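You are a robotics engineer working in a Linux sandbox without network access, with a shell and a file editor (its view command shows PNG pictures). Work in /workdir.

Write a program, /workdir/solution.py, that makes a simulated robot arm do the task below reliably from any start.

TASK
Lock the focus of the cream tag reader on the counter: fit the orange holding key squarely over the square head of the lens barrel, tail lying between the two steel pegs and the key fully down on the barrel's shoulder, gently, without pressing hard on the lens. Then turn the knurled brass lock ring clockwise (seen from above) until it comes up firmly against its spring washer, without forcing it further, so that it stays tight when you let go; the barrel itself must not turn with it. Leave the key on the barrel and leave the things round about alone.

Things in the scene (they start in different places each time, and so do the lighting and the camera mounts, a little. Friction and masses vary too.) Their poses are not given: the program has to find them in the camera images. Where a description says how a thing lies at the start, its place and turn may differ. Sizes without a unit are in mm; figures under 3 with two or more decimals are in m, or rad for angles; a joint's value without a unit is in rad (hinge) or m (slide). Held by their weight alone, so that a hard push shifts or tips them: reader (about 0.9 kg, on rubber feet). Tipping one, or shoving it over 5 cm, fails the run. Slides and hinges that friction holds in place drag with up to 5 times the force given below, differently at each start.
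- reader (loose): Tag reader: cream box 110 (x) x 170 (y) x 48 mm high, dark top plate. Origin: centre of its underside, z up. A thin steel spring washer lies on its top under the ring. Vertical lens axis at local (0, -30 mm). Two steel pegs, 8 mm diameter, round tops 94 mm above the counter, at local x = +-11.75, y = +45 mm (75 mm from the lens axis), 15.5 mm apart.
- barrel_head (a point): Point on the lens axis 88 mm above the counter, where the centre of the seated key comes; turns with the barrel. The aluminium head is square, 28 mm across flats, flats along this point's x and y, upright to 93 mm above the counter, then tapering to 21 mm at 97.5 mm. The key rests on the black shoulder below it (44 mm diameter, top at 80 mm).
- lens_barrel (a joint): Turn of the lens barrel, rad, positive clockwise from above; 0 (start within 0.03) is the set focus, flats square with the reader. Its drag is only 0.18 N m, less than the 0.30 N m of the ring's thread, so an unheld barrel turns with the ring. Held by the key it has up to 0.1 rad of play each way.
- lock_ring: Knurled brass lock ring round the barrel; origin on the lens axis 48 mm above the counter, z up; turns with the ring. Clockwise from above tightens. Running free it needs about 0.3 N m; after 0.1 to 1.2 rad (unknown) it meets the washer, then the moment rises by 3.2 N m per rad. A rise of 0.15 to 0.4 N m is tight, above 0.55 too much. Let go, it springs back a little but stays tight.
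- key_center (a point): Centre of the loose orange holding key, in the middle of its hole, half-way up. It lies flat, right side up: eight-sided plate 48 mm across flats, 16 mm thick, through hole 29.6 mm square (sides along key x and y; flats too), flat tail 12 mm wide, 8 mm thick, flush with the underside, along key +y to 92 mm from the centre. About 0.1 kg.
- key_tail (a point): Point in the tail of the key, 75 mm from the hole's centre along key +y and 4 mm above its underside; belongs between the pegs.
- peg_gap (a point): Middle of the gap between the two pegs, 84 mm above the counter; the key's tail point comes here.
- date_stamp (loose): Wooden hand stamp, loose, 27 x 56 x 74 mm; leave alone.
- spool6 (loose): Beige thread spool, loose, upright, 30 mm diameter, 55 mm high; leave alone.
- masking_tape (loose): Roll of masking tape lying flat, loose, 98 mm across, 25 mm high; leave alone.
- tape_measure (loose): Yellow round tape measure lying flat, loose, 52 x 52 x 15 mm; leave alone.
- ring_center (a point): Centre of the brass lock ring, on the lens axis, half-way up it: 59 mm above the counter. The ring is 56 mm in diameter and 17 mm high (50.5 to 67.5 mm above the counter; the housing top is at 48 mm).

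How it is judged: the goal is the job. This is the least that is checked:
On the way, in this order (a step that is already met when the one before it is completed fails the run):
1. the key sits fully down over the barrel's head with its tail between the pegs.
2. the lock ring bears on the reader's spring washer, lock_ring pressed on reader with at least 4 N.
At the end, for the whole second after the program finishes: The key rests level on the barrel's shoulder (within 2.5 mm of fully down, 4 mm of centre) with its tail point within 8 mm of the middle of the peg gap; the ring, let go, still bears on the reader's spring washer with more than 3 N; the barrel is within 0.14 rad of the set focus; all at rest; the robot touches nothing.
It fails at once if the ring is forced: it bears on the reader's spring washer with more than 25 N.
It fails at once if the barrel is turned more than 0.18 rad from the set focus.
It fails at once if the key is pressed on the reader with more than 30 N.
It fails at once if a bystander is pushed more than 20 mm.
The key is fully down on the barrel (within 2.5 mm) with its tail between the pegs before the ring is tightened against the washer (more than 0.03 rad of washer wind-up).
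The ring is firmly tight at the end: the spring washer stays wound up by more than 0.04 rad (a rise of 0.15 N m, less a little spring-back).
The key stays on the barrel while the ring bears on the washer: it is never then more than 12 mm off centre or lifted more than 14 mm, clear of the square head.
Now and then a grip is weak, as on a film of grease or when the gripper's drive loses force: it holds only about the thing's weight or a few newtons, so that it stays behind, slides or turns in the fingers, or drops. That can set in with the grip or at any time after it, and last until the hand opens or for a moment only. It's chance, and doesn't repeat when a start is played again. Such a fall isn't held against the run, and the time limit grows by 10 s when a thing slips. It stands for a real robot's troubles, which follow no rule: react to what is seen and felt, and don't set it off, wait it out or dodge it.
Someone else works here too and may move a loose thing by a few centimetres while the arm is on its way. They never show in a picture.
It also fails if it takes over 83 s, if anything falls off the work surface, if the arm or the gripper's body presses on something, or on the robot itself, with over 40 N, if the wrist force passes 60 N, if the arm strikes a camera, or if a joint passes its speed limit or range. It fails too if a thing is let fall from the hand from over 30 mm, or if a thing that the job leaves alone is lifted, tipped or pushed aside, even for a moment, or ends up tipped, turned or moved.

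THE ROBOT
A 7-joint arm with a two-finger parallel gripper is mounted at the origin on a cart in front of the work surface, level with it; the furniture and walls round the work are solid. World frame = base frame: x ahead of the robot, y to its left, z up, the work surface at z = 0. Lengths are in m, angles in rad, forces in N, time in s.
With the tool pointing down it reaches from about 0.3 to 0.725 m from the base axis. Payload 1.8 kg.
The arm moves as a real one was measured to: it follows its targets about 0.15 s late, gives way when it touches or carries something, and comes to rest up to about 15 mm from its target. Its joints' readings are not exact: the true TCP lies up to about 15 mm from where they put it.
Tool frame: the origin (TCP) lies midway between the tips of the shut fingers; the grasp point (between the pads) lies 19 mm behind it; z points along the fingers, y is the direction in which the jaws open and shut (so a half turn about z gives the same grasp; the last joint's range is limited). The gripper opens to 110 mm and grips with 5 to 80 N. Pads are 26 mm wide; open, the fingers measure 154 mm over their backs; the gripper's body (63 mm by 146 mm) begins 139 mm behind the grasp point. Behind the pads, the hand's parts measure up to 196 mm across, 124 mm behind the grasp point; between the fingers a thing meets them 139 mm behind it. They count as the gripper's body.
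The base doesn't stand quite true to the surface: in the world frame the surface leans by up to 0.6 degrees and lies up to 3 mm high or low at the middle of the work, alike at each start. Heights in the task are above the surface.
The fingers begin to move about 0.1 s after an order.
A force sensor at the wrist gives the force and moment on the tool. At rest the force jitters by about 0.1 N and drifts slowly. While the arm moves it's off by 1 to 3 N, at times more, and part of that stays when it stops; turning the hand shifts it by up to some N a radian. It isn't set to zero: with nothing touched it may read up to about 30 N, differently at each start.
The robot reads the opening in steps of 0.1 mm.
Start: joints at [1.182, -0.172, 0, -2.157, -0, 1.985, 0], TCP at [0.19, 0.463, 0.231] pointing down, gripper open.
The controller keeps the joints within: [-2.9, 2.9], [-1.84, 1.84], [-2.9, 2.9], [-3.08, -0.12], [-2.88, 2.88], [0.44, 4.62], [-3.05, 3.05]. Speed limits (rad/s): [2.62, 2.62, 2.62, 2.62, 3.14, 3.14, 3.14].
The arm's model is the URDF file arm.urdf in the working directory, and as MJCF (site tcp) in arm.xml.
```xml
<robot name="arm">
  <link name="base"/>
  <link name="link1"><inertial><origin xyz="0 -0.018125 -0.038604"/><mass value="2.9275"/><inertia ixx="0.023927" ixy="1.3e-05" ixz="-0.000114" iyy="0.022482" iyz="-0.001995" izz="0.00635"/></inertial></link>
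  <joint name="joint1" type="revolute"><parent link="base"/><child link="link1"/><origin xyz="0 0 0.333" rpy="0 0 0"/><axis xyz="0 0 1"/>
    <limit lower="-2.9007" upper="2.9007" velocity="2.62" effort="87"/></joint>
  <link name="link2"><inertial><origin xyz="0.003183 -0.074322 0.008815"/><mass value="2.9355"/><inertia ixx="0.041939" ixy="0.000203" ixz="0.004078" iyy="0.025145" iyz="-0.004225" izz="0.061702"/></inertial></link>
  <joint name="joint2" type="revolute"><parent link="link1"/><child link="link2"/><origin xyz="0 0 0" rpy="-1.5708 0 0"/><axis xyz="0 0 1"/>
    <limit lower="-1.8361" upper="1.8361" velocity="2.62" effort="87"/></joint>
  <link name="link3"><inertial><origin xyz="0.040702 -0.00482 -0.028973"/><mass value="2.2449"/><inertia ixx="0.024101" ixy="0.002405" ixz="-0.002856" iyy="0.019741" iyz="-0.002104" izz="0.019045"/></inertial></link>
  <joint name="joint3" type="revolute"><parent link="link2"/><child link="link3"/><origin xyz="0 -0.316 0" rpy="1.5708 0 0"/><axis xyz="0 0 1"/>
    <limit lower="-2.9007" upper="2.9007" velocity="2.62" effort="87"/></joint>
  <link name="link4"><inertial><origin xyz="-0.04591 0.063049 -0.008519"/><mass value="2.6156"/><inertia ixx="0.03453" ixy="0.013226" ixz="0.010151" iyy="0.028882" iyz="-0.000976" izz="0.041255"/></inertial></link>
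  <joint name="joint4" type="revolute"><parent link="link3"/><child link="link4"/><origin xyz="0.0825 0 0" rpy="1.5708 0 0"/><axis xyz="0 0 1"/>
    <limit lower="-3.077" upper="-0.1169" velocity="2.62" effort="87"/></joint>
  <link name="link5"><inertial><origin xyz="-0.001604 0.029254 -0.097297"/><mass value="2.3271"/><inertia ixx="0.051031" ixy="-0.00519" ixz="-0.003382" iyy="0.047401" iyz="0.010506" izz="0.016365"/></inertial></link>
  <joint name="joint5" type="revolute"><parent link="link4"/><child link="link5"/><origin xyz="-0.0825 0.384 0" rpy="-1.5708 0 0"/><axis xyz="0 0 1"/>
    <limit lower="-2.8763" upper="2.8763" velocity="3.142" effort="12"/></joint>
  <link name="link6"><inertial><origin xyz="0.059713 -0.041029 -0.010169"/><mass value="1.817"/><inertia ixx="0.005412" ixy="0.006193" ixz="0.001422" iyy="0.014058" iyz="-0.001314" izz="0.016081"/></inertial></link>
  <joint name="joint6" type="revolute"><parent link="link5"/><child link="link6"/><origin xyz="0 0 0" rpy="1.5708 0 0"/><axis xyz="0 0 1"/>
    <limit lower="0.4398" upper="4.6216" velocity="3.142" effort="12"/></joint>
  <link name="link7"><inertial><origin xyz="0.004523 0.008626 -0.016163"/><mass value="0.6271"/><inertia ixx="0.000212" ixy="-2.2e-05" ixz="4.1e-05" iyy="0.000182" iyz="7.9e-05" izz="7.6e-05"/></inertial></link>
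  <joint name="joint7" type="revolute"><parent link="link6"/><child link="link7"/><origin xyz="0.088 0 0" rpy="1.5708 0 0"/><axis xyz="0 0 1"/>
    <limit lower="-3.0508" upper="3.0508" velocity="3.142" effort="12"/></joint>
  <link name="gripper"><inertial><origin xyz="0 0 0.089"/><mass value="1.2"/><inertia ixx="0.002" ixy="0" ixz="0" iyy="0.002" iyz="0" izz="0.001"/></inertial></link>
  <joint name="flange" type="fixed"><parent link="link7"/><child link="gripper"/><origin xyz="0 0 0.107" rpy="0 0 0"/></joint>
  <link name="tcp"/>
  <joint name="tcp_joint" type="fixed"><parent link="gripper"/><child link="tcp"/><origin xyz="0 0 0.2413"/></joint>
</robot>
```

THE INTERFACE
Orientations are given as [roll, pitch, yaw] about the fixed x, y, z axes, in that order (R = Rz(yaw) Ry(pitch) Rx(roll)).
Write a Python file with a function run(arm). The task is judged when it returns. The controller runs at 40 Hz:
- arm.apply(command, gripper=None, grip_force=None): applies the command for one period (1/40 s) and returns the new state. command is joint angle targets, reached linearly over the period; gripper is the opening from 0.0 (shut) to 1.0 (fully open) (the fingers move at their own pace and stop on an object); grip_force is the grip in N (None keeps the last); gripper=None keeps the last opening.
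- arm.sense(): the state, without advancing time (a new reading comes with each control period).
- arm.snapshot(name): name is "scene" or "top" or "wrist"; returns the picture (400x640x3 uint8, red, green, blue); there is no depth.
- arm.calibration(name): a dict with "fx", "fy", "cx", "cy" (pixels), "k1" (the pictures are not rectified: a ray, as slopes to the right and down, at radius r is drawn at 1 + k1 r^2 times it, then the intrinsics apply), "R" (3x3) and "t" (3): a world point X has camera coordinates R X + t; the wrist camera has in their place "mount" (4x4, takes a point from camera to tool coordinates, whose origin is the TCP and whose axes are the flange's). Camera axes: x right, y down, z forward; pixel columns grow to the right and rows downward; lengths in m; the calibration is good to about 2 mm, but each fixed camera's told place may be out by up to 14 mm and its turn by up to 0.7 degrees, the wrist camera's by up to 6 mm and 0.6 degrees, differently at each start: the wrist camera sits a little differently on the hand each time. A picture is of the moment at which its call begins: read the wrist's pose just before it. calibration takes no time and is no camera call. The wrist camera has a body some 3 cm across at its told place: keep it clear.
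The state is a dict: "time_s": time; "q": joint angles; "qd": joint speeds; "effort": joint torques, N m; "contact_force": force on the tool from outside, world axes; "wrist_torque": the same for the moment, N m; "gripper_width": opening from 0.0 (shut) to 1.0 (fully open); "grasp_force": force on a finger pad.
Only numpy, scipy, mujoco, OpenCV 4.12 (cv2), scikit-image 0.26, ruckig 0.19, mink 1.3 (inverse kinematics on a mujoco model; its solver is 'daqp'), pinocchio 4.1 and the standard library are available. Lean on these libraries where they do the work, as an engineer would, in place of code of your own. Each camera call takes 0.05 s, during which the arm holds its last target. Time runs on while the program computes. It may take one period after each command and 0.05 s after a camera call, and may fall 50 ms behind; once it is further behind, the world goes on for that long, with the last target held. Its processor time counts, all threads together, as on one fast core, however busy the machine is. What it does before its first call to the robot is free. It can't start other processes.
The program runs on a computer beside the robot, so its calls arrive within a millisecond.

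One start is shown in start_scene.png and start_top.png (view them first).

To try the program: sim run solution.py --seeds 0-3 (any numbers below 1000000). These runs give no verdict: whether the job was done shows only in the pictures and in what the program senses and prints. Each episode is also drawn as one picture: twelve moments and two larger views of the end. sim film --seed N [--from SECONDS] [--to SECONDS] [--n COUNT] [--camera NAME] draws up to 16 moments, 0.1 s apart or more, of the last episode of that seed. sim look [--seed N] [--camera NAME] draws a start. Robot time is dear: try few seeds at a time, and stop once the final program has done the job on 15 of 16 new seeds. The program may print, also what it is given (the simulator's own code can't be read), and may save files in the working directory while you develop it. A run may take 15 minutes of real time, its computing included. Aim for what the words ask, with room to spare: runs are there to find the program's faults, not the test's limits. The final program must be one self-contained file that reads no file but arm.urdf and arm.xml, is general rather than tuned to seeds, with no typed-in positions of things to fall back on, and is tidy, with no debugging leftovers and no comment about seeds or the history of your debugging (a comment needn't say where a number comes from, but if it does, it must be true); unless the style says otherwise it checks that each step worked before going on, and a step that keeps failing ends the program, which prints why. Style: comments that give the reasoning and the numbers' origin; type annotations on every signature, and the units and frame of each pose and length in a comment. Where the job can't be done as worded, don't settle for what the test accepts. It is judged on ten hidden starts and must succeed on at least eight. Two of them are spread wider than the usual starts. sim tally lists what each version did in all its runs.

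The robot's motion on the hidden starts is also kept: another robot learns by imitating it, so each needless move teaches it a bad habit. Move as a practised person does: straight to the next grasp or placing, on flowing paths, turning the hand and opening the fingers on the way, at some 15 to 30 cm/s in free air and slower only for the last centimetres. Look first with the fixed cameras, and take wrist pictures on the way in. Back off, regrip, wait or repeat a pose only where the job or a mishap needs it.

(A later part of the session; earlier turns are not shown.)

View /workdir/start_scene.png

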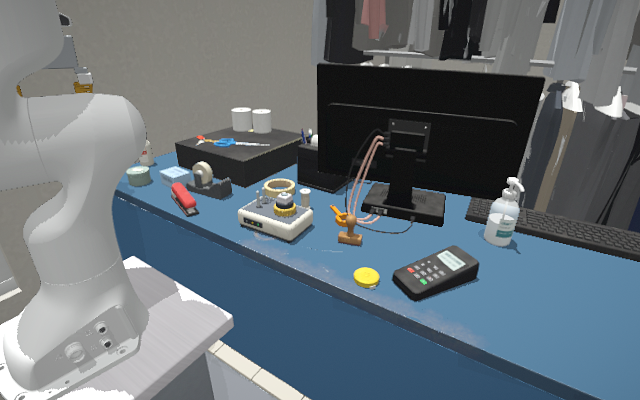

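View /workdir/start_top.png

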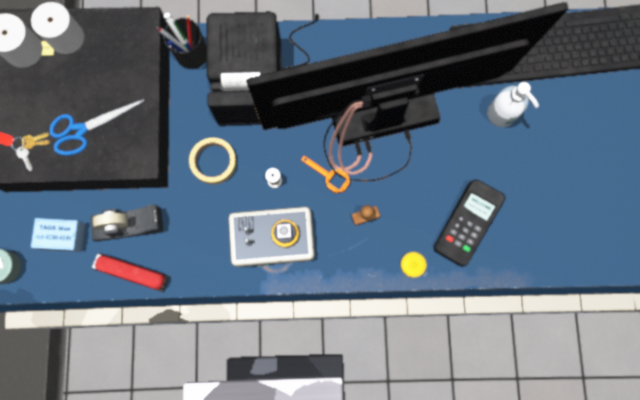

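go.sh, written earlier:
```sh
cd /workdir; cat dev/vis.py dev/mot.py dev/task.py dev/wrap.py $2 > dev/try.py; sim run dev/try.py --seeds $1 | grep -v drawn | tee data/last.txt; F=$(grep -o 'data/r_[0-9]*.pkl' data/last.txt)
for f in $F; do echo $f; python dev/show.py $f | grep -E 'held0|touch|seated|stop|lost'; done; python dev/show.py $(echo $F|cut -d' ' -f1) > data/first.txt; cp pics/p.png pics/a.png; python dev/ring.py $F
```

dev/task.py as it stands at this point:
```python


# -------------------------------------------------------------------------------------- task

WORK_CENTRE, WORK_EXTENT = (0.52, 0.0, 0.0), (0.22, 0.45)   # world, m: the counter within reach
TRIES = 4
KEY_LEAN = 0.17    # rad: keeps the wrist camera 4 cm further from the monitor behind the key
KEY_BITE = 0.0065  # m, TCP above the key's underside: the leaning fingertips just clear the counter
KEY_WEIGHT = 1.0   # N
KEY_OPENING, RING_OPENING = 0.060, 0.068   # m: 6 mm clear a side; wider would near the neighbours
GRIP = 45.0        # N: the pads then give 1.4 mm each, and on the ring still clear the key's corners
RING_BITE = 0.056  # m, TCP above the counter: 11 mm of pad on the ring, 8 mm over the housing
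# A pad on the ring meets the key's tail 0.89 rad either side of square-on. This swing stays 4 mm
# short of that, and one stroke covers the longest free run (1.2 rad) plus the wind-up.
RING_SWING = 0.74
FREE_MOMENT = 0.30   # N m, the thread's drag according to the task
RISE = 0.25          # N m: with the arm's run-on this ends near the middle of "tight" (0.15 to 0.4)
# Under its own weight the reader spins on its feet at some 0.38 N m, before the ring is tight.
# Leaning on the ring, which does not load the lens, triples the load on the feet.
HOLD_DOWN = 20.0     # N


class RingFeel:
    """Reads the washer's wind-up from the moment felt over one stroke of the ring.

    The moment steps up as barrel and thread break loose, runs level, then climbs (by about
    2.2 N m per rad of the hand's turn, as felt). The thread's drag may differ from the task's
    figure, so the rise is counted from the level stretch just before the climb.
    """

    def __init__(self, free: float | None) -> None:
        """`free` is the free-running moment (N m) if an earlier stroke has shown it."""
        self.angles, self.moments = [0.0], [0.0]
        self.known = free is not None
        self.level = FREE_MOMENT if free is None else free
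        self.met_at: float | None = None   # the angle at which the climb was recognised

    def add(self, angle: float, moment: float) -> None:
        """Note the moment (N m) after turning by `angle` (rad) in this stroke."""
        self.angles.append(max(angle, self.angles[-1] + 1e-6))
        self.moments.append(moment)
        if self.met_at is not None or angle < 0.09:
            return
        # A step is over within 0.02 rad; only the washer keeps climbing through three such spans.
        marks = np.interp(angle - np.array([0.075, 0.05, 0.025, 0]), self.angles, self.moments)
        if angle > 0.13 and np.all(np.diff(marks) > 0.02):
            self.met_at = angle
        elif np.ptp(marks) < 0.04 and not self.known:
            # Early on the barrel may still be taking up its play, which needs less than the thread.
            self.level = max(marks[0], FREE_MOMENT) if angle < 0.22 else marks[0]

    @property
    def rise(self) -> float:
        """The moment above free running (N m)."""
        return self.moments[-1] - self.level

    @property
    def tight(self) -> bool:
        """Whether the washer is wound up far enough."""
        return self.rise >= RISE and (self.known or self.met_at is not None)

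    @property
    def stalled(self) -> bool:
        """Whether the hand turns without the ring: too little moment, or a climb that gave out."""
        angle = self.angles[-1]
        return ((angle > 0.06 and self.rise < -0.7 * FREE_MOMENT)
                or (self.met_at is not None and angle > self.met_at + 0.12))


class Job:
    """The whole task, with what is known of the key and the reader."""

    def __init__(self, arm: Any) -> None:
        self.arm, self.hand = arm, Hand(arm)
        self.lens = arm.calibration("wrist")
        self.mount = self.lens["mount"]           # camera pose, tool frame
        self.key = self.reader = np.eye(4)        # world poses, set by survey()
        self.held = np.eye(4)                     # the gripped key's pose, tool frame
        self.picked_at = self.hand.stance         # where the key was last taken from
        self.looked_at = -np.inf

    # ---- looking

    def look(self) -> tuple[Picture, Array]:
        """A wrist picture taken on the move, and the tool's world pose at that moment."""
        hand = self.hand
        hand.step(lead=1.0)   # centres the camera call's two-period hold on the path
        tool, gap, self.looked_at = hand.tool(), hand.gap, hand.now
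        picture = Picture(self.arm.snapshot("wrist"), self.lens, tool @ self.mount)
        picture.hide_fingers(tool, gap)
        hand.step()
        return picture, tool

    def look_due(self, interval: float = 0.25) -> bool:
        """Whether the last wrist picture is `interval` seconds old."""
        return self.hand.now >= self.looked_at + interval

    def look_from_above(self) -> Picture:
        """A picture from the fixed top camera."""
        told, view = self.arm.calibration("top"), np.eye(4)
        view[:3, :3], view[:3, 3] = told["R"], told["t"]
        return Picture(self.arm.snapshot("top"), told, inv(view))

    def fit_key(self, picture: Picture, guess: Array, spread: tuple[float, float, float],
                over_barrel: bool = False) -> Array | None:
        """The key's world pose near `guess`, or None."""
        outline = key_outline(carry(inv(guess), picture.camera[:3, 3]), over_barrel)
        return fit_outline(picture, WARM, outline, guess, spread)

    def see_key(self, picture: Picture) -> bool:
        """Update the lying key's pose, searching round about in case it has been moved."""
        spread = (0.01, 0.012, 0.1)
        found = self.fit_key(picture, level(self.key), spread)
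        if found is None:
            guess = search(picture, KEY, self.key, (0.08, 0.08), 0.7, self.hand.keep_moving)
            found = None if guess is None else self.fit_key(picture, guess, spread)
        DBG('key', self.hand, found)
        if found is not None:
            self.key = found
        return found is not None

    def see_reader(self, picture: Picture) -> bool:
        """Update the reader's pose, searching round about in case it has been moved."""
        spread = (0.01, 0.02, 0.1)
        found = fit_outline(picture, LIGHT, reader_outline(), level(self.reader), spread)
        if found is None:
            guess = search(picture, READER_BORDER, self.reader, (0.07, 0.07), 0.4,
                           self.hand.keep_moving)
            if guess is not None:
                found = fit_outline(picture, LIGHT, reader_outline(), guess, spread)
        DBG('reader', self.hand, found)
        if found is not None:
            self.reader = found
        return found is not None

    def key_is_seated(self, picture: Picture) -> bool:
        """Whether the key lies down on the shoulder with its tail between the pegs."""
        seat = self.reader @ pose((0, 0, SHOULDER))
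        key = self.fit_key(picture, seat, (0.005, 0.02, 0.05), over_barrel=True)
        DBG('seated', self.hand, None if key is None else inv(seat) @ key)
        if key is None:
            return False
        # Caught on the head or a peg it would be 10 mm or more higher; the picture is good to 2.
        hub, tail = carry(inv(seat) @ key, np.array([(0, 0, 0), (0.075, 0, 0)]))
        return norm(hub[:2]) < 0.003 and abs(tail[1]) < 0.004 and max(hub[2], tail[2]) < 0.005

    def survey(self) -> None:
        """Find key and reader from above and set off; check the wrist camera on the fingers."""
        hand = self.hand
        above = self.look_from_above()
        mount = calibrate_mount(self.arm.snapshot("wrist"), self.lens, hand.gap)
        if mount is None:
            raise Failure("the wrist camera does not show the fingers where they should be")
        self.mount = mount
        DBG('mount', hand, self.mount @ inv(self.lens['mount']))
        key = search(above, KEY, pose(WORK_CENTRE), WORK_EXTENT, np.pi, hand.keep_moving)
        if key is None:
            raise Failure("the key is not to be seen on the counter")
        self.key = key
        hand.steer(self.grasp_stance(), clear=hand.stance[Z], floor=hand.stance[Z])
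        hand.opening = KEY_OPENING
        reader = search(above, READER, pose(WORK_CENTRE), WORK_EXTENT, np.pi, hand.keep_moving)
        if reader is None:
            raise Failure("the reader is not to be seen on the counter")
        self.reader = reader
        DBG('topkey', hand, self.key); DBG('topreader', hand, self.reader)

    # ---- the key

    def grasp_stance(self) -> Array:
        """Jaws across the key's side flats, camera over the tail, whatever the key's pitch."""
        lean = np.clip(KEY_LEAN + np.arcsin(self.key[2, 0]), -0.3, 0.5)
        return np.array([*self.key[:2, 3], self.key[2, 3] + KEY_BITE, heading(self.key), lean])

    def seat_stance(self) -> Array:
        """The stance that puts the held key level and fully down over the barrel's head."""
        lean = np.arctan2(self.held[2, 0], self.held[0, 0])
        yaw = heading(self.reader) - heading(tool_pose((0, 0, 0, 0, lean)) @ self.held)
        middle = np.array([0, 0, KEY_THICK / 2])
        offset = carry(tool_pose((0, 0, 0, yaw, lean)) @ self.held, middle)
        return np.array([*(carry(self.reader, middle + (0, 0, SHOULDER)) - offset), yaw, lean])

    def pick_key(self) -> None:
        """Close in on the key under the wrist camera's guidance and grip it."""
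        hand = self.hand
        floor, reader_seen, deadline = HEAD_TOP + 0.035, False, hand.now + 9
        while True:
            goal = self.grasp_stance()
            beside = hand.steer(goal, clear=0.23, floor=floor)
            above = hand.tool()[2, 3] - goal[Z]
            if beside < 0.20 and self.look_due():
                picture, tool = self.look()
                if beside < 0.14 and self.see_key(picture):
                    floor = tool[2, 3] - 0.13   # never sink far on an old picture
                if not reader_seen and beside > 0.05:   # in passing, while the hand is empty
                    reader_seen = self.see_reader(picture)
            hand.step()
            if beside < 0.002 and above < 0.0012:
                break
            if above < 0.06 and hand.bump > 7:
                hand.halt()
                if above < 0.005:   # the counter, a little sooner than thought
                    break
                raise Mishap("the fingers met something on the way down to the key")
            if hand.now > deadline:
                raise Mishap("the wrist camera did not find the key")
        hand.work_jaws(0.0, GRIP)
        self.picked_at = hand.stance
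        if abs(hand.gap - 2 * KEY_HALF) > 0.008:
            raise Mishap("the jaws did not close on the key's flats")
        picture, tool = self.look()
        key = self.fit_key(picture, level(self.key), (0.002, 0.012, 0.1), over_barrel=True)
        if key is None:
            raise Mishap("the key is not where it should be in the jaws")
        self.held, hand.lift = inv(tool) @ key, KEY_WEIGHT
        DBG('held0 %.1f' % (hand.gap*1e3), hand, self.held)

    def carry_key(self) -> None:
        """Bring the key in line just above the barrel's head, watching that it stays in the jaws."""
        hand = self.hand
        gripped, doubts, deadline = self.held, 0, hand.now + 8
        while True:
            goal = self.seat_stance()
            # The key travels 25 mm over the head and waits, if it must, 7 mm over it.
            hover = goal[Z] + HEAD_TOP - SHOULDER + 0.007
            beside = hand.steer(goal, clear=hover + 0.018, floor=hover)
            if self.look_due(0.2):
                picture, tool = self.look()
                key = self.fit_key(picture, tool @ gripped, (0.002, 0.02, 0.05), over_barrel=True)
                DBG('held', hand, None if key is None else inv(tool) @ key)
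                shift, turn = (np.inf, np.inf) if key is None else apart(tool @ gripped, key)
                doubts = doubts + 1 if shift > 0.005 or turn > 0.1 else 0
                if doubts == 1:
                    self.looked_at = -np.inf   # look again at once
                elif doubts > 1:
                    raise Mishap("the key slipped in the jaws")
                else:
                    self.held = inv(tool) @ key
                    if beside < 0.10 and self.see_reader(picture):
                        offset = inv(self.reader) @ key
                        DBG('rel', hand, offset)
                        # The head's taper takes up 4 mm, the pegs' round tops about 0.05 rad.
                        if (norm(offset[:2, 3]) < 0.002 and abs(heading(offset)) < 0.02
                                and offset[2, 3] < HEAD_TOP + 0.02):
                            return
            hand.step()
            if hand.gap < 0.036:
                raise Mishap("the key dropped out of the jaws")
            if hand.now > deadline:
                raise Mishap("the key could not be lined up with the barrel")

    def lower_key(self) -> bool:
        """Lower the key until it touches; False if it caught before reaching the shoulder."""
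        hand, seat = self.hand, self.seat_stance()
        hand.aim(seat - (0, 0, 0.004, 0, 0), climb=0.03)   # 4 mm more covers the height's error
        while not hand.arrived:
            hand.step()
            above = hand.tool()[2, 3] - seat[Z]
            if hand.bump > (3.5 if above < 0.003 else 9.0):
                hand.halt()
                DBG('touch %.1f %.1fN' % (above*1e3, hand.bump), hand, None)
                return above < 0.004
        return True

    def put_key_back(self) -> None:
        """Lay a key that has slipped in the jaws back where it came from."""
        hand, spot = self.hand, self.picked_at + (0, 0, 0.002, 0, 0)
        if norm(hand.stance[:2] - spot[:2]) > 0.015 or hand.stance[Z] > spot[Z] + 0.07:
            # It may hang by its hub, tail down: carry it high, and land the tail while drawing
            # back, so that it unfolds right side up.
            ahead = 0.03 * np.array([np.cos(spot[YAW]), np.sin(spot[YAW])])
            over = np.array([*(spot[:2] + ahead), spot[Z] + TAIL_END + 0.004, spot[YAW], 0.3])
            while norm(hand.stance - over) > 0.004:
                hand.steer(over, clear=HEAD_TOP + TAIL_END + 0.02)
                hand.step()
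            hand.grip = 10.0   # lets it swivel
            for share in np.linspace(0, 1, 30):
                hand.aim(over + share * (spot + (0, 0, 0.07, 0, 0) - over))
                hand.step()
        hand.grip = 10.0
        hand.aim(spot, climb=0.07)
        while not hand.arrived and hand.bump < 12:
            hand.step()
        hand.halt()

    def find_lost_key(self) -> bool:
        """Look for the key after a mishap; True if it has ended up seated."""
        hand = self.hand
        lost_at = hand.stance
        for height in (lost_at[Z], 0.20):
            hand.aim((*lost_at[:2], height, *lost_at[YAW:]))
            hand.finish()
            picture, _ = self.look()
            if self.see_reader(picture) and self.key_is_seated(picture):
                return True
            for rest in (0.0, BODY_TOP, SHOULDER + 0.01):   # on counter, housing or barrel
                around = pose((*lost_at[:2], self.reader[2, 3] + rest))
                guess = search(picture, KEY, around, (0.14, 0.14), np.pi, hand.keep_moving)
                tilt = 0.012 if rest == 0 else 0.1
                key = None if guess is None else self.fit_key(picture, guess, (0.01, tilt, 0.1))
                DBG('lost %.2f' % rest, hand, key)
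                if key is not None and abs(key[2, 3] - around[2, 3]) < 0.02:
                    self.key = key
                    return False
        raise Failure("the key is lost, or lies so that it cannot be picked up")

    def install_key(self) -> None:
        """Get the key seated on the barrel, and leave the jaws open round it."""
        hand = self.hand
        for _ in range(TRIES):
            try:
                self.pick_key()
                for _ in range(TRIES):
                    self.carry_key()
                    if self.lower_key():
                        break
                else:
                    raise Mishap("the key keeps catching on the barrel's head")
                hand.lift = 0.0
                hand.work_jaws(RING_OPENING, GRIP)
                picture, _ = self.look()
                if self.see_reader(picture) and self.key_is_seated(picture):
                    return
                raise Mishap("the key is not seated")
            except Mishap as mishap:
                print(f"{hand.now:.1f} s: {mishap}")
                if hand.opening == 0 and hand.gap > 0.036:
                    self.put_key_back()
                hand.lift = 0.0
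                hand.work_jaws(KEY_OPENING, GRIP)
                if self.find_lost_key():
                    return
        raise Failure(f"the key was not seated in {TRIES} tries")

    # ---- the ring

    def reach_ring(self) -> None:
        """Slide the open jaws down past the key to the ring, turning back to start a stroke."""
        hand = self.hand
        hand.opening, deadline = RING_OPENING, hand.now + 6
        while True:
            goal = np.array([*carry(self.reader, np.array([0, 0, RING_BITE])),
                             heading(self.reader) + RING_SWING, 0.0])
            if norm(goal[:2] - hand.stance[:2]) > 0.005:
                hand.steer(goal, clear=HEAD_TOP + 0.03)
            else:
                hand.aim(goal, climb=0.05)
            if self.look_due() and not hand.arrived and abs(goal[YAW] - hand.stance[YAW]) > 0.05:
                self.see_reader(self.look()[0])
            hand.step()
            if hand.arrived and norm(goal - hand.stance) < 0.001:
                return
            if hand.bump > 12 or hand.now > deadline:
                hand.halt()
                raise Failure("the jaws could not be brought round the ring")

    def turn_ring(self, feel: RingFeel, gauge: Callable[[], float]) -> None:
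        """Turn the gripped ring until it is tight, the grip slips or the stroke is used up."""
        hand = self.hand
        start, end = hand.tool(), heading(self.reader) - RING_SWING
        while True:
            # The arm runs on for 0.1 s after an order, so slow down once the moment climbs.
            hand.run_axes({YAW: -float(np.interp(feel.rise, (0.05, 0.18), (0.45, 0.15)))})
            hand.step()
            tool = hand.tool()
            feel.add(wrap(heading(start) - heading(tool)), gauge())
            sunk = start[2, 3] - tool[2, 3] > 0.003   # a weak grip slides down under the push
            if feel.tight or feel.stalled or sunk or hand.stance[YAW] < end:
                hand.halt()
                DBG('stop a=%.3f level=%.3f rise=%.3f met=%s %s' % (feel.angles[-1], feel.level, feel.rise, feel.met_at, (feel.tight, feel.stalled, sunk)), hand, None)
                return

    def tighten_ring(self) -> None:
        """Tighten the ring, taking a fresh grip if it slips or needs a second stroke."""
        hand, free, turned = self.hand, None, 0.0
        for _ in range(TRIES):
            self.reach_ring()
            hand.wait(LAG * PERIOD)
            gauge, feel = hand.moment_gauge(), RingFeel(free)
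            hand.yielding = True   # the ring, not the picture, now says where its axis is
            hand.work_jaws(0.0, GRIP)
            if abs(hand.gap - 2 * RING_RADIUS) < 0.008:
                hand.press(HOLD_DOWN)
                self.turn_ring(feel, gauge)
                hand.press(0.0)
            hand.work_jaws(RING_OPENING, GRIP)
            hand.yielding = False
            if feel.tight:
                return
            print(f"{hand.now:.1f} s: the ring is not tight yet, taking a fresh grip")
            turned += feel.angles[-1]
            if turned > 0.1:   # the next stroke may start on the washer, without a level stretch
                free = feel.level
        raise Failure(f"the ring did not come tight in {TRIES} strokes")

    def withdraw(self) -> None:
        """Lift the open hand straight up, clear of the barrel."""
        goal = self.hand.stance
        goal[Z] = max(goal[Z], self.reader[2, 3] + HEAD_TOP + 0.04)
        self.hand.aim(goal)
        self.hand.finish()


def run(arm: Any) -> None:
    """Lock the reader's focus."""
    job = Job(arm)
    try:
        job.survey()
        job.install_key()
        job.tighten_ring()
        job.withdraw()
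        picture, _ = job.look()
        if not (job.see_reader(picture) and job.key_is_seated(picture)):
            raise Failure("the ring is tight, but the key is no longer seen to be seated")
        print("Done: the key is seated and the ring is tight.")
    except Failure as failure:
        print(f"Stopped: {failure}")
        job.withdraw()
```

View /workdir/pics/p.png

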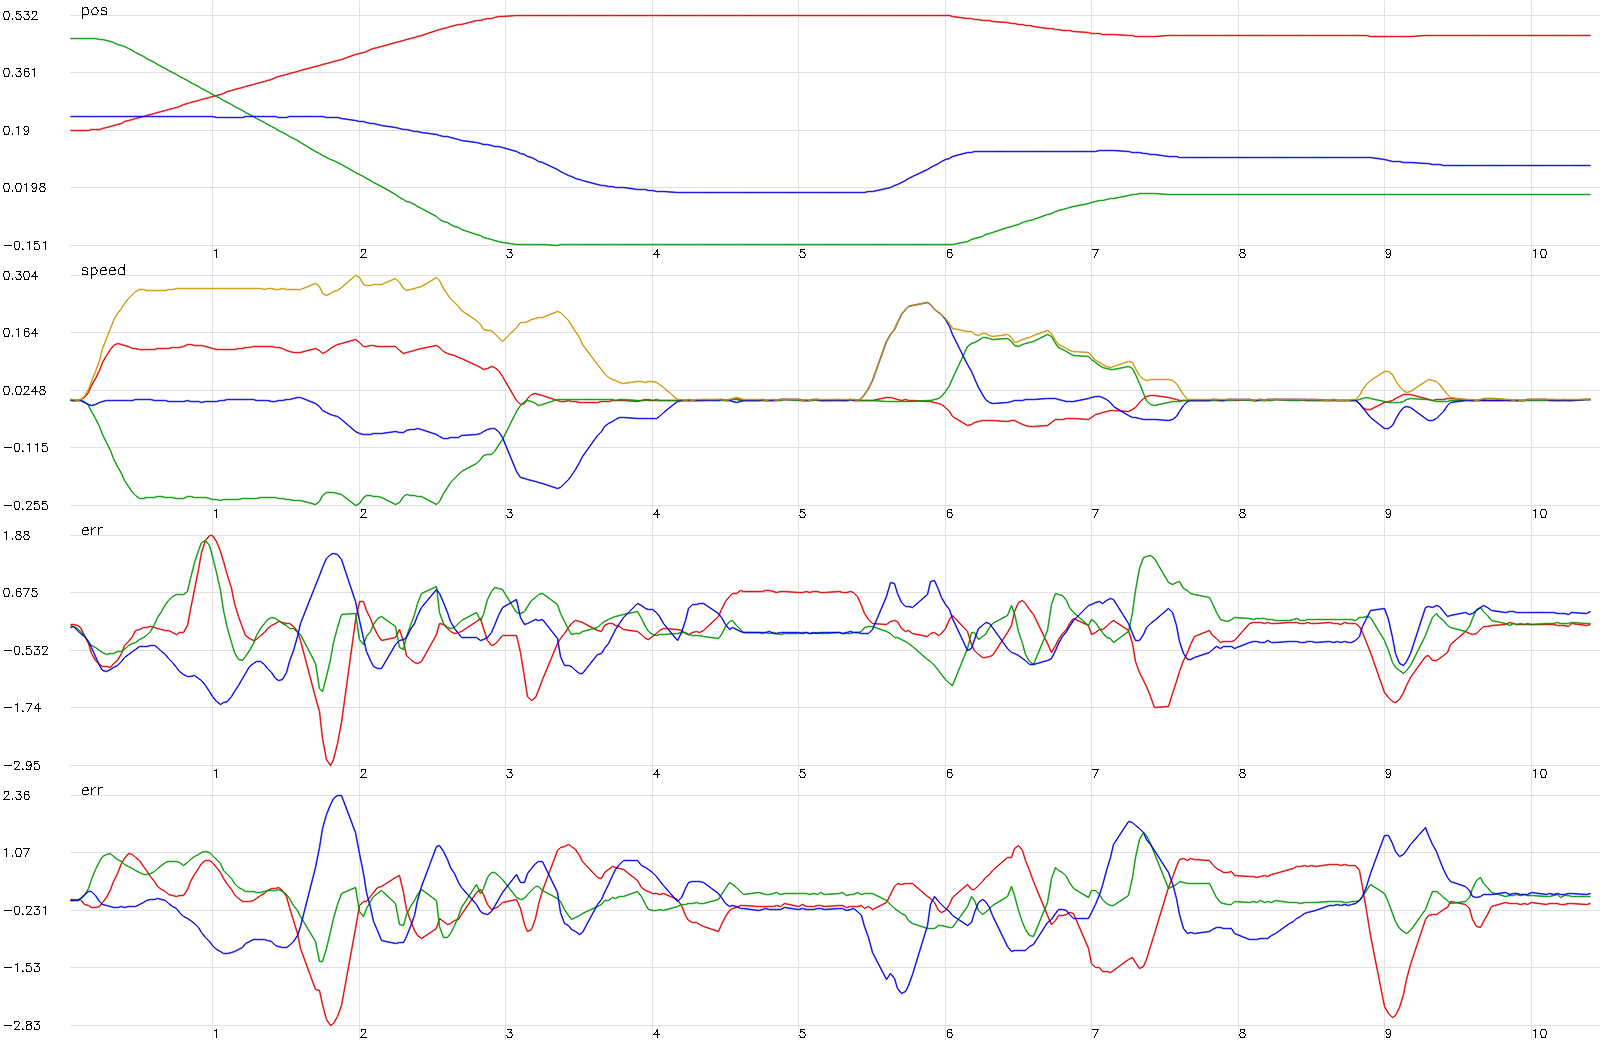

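```bash
cd /workdir; python - <<'E'
s=open('dev/task.py').read()
s=s.replace('''        lean = np.arctan2(self.held[2, 0], self.held[0, 0])
''','''        lean = np.arctan2(self.held[2, 0], self.held[0, 0])
        if abs(lean - KEY_LEAN) < 0.03:   # within what a picture can tell, and what the hole allows
            lean = KEY_LEAN
''')
s=s.replace('''        self.picked_at = self.hand.stance         # where the key was last taken from
''','''        self.home = self.picked_at = self.hand.stance   # at the start; where the key was gripped
        self.floor = HEAD_TOP + 0.035             # world height to which the TCP may sink for it
''')
s=s.replace("floor, reader_seen, deadline = HEAD_TOP + 0.035, False, hand.now + 9","reader_seen, deadline = False, hand.now + 9").replace("clear=0.23, floor=floor)","clear=self.home[Z], floor=self.floor)").replace("                    floor = tool[2, 3] - 0.13 ","                    self.floor = tool[2, 3] - 0.13 ")
s=s.replace('''        self.key = key
        hand.steer(self.grasp_stance(), clear=hand.stance[Z], floor=hand.stance[Z])
''','''        self.key = key
        hand.steer(self.grasp_stance(), clear=self.home[Z], floor=self.floor)
''')
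a=s.index("    def find_lost_key");b=s.index("    def install_key")
s=s[:a]+'''    def find_lost_key(self) -> bool:
        """Look for the key after a mishap, from ever further off; True if it lies seated."""
        hand, stance = self.hand, self.hand.stance
        for height in (stance[Z], 0.20):
            stance[Z] = height
            hand.aim(stance)
            hand.finish()
            hand.wait(0.2)   # a dropped key may still be rocking
            picture, tool = self.look()
            if self.see_reader(picture) and self.key_is_seated(picture):
                return True
            for rest in (0.0, BODY_TOP, SHOULDER + 0.01):   # on counter, housing or barrel
                around = pose((*stance[:2], self.reader[2, 3] + rest))
                guess = search(picture, KEY, around, (0.16, 0.16), np.pi, hand.keep_moving)
                if guess is None:
                    continue
                key = self.fit_key(picture, guess, (0.01, 0.1 if rest else 0.012, 0.1), rest > 0)
                DBG('lost %.2f' % rest, hand, key)
                if key is not None and abs(key[2, 3] - around[2, 3]) < 0.025:
                    self.key, self.floor = key, tool[2, 3] - 0.13
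                    return False
        hand.steer(self.home, clear=self.home[Z])   # out of the top camera's way
        hand.finish()
        self.locate_key(self.look_from_above())
        return False

'''+s[b:]
s=s.replace('''        key = search(above, KEY, pose(WORK_CENTRE), WORK_EXTENT, np.pi, hand.keep_moving)
        if key is None:
            raise Failure("the key is not to be seen on the counter")
        self.key = key
''','''        self.locate_key(above)
''')
s=s.replace('''    def survey(self)''','''    def locate_key(self, above: Picture) -> None:
        """Find the key in a top picture. That is only good to 3 cm, so the hand must stay high."""
        key = search(above, KEY, pose(WORK_CENTRE), WORK_EXTENT, np.pi, self.hand.keep_moving)
        if key is None:
            raise Failure("the key is not to be seen on the counter")
        self.key, self.floor = key, HEAD_TOP + 0.035

    def survey(self)''').replace("self.floor = HEAD_TOP + 0.035             # world","self.floor = self.home[Z]                 # world")
open('dev/task.py','w').write(s)
E
cat > dev/fault.py <<'E'

# dev only: loosen the jaws once, as listed in data/fault.txt (one line is used up per episode)
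_lines=open('data/fault.txt').read().strip().split('\n');_kind,_after,_gap,_for=_lines[0].split();open('data/fault.txt','w').write('\n'.join(_lines[1:]+_lines[:1]))
print('fault',_lines[0]);_S=dict(t=None,done=False);_ap=_A.apply
def _apply(s,c,gripper=None,grip_force=None):
    st=s.a.sense();g=st['gripper_width']*110
    if _S['t'] is None and st['grasp_force']>20 and (g>50)==(_kind=='ring'):_S['t']=st['time_s']
    if _S['t'] is not None and not _S['done']:
        d=st['time_s']-_S['t']-float(_after)
        if gripper>0 or d>float(_for):_S['done']=True
        elif d>0:gripper=float(_gap)/110
    return _ap(s,c,gripper,grip_force)
_A.apply=_apply
E
printf 'key 0.2 49 0.7\nkey 1.2 47.9 0.25\nkey 1.9 50 0.4\nring 1.0 56.3 9\n' > data/fault.txt
for s in 20 21 22 23; do bash dev/go.sh $s dev/fault.py 2>&1 | grep -v -E 'Trace|File|out\+|~~|Index'; cp $(ls -t pics/film_*_$s.png|head -1) pics/f$s.png; done
```

```text
seed 20: ran (15.27 s)
  peaks (forces smoothed over 0.04 s; joint_speed as a share of its limit): {'wrist_N': 4.1, 'joint_speed': 0.36}; upsets: ['holding_key was moved 26 mm at 2.8 s']
  printed:
    fault key 0.2 49 0.7
    5.6 s: the key slipped in the jaws
    9.6 s: the jaws did not close on the key's flats
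    10.9 s: the jaws did not close on the key's flats
    12.2 s: the jaws did not close on the key's flats
    Stopped: the key was not seated in 4 tries
    data/r_13999924.pkl
1 run
data/r_13999924.pkl
 5.00 held0 45.2 tcp [ 381.3 -161.7    8.5] [  -0.6   -0.3    5.6 -180.    -9.7    0.1]
 9.18 lost 0.00  tcp [ 381.1 -161.5   10.3] [ 381.1 -161.6    3.1   -0.1   -0.4   21. ]
10.43 lost 0.00  tcp [ 381.3 -161.6   10.2] [ 381.1 -161.5    2.8   -0.1   -0.4   21.1]
11.75 lost 0.00  tcp [ 381.4 -161.7   10. ] [ 381.1 -161.6    2.6   -0.1   -0.2   21.1]
13.00 lost 0.00  tcp [ 382.  -162.4    9.9] [ 381.6 -162.3    2.4   -0.1   -0.1   21.2]
data/r_13999924.pkl no ring
seed 21: ran (20.49 s, 0.17 s of it while the program computed)
  peaks (forces smoothed over 0.04 s; joint_speed as a share of its limit): {'wrist_N': 22.85, 'joint_speed': 0.64}
  printed:
    fault key 1.2 47.9 0.25
    6.2 s: the key dropped out of the jaws
    Done: the key is seated and the ring is tight.
    data/r_13193867.pkl
1 run
data/r_13193867.pkl
 4.80 held0 45.2 tcp [ 424.1 -104.     9.1] [ -0.9  -0.3   4.7 180.  -10.2   0.1]
 7.20 seated     tcp [457.7  32.7 113.7] 
 7.40 lost 0.00  tcp [457.7  32.7 113.6] 
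 8.95 seated     tcp [458.4  33.1 200. ] 
 9.20 lost 0.00  tcp [458.4  33.1 200. ] [436.  -97.4   8.9  -0.   -0.4  18.1]
11.68 held0 45.2 tcp [435.1 -93.4   8.9] [ -0.9  -0.3   5.2 180.  -10.2  -0. ]
14.40 touch 1.1 7.9N tcp [455.5  34.4  87.9] 
14.90 seated     tcp [455.5  34.4  88.1] [-0.4 -0.4  0.2  0.4  0.6 -0.4]
17.60 stop a=0.420 level=0.323 rise=0.263 met=0.35459045258880284 (True, False, np.False_) tcp [455.   35.3  58.1] 
19.02 seated     tcp [455.   35.4 140.1] [ 0.2  0.1  1.9  0.   0.6 -0.8]
seed 22: ran (15.63 s, 0.48 s of it while the program computed)
  peaks (forces smoothed over 0.04 s; joint_speed as a share of its limit): {'wrist_N': 24.67, 'joint_speed': 0.51}
  printed:
    fault key 1.9 50 0.4
    7.7 s: the key dropped out of the jaws
    Done: the key is seated and the ring is tight.
    data/r_12436300.pkl
1 run
data/r_12436300.pkl
 4.88 held0 45.2 tcp [ 463.8 -141.9    8.7] [ -1.   -0.4   5.9 180.   -9.8   0.3]
 7.58 touch 12.7 9.2N tcp [495.3  -0.6 101. ] 
 8.53 seated     tcp [493.4  -0.4 112.1] [-0.7  0.3  0.5  0.4  0.6  0.5]
12.45 stop a=0.818 level=0.366 rise=0.267 met=0.7496499984276292 (True, False, np.False_) tcp [492.7  -0.4  56.9] 
13.90 seated     tcp [493.   -0.4 139.4] [-0.1 -0.   0.6  0.2  0.4  0.5]
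seed 23: ran (16.85 s, 0.25 s of it while the program computed)
  peaks (forces smoothed over 0.04 s; joint_speed as a share of its limit): {'wrist_N': 19.1, 'joint_speed': 0.63}; upsets: ['holding_key was moved 27 mm at 3.0 s']
  printed:
    fault ring 1.0 56.3 9
    11.7 s: the ring is not tight yet, taking a fresh grip
    Done: the key is seated and the ring is tight.
    data/r_15673262.pkl
1 run
data/r_15673262.pkl
 5.35 held0 45.2 tcp [ 513.1 -218.3    9.4] [ -0.6  -0.3   5.5 179.8  -9.9   0.1]
 8.32 touch 0.7 7.6N tcp [429.8 -84.5  88.1] 
 8.82 seated     tcp [430.2 -84.8  88.3] [-0.6 -0.5  0.6  0.5  0.7 -0.5]
11.18 stop a=0.314 level=0.320 rise=-0.338 met=None (np.False_, np.True_, np.False_) tcp [429.4 -83.   57.1] 
13.95 stop a=0.340 level=0.320 rise=0.253 met=0.2770789925732293 (True, False, np.False_) tcp [429.8 -82.6  57.9] 
15.40 seated     tcp [429.8 -82.6 140.5] [ 0.1  0.4  1.4 -0.5  0.7 -1.6]
```

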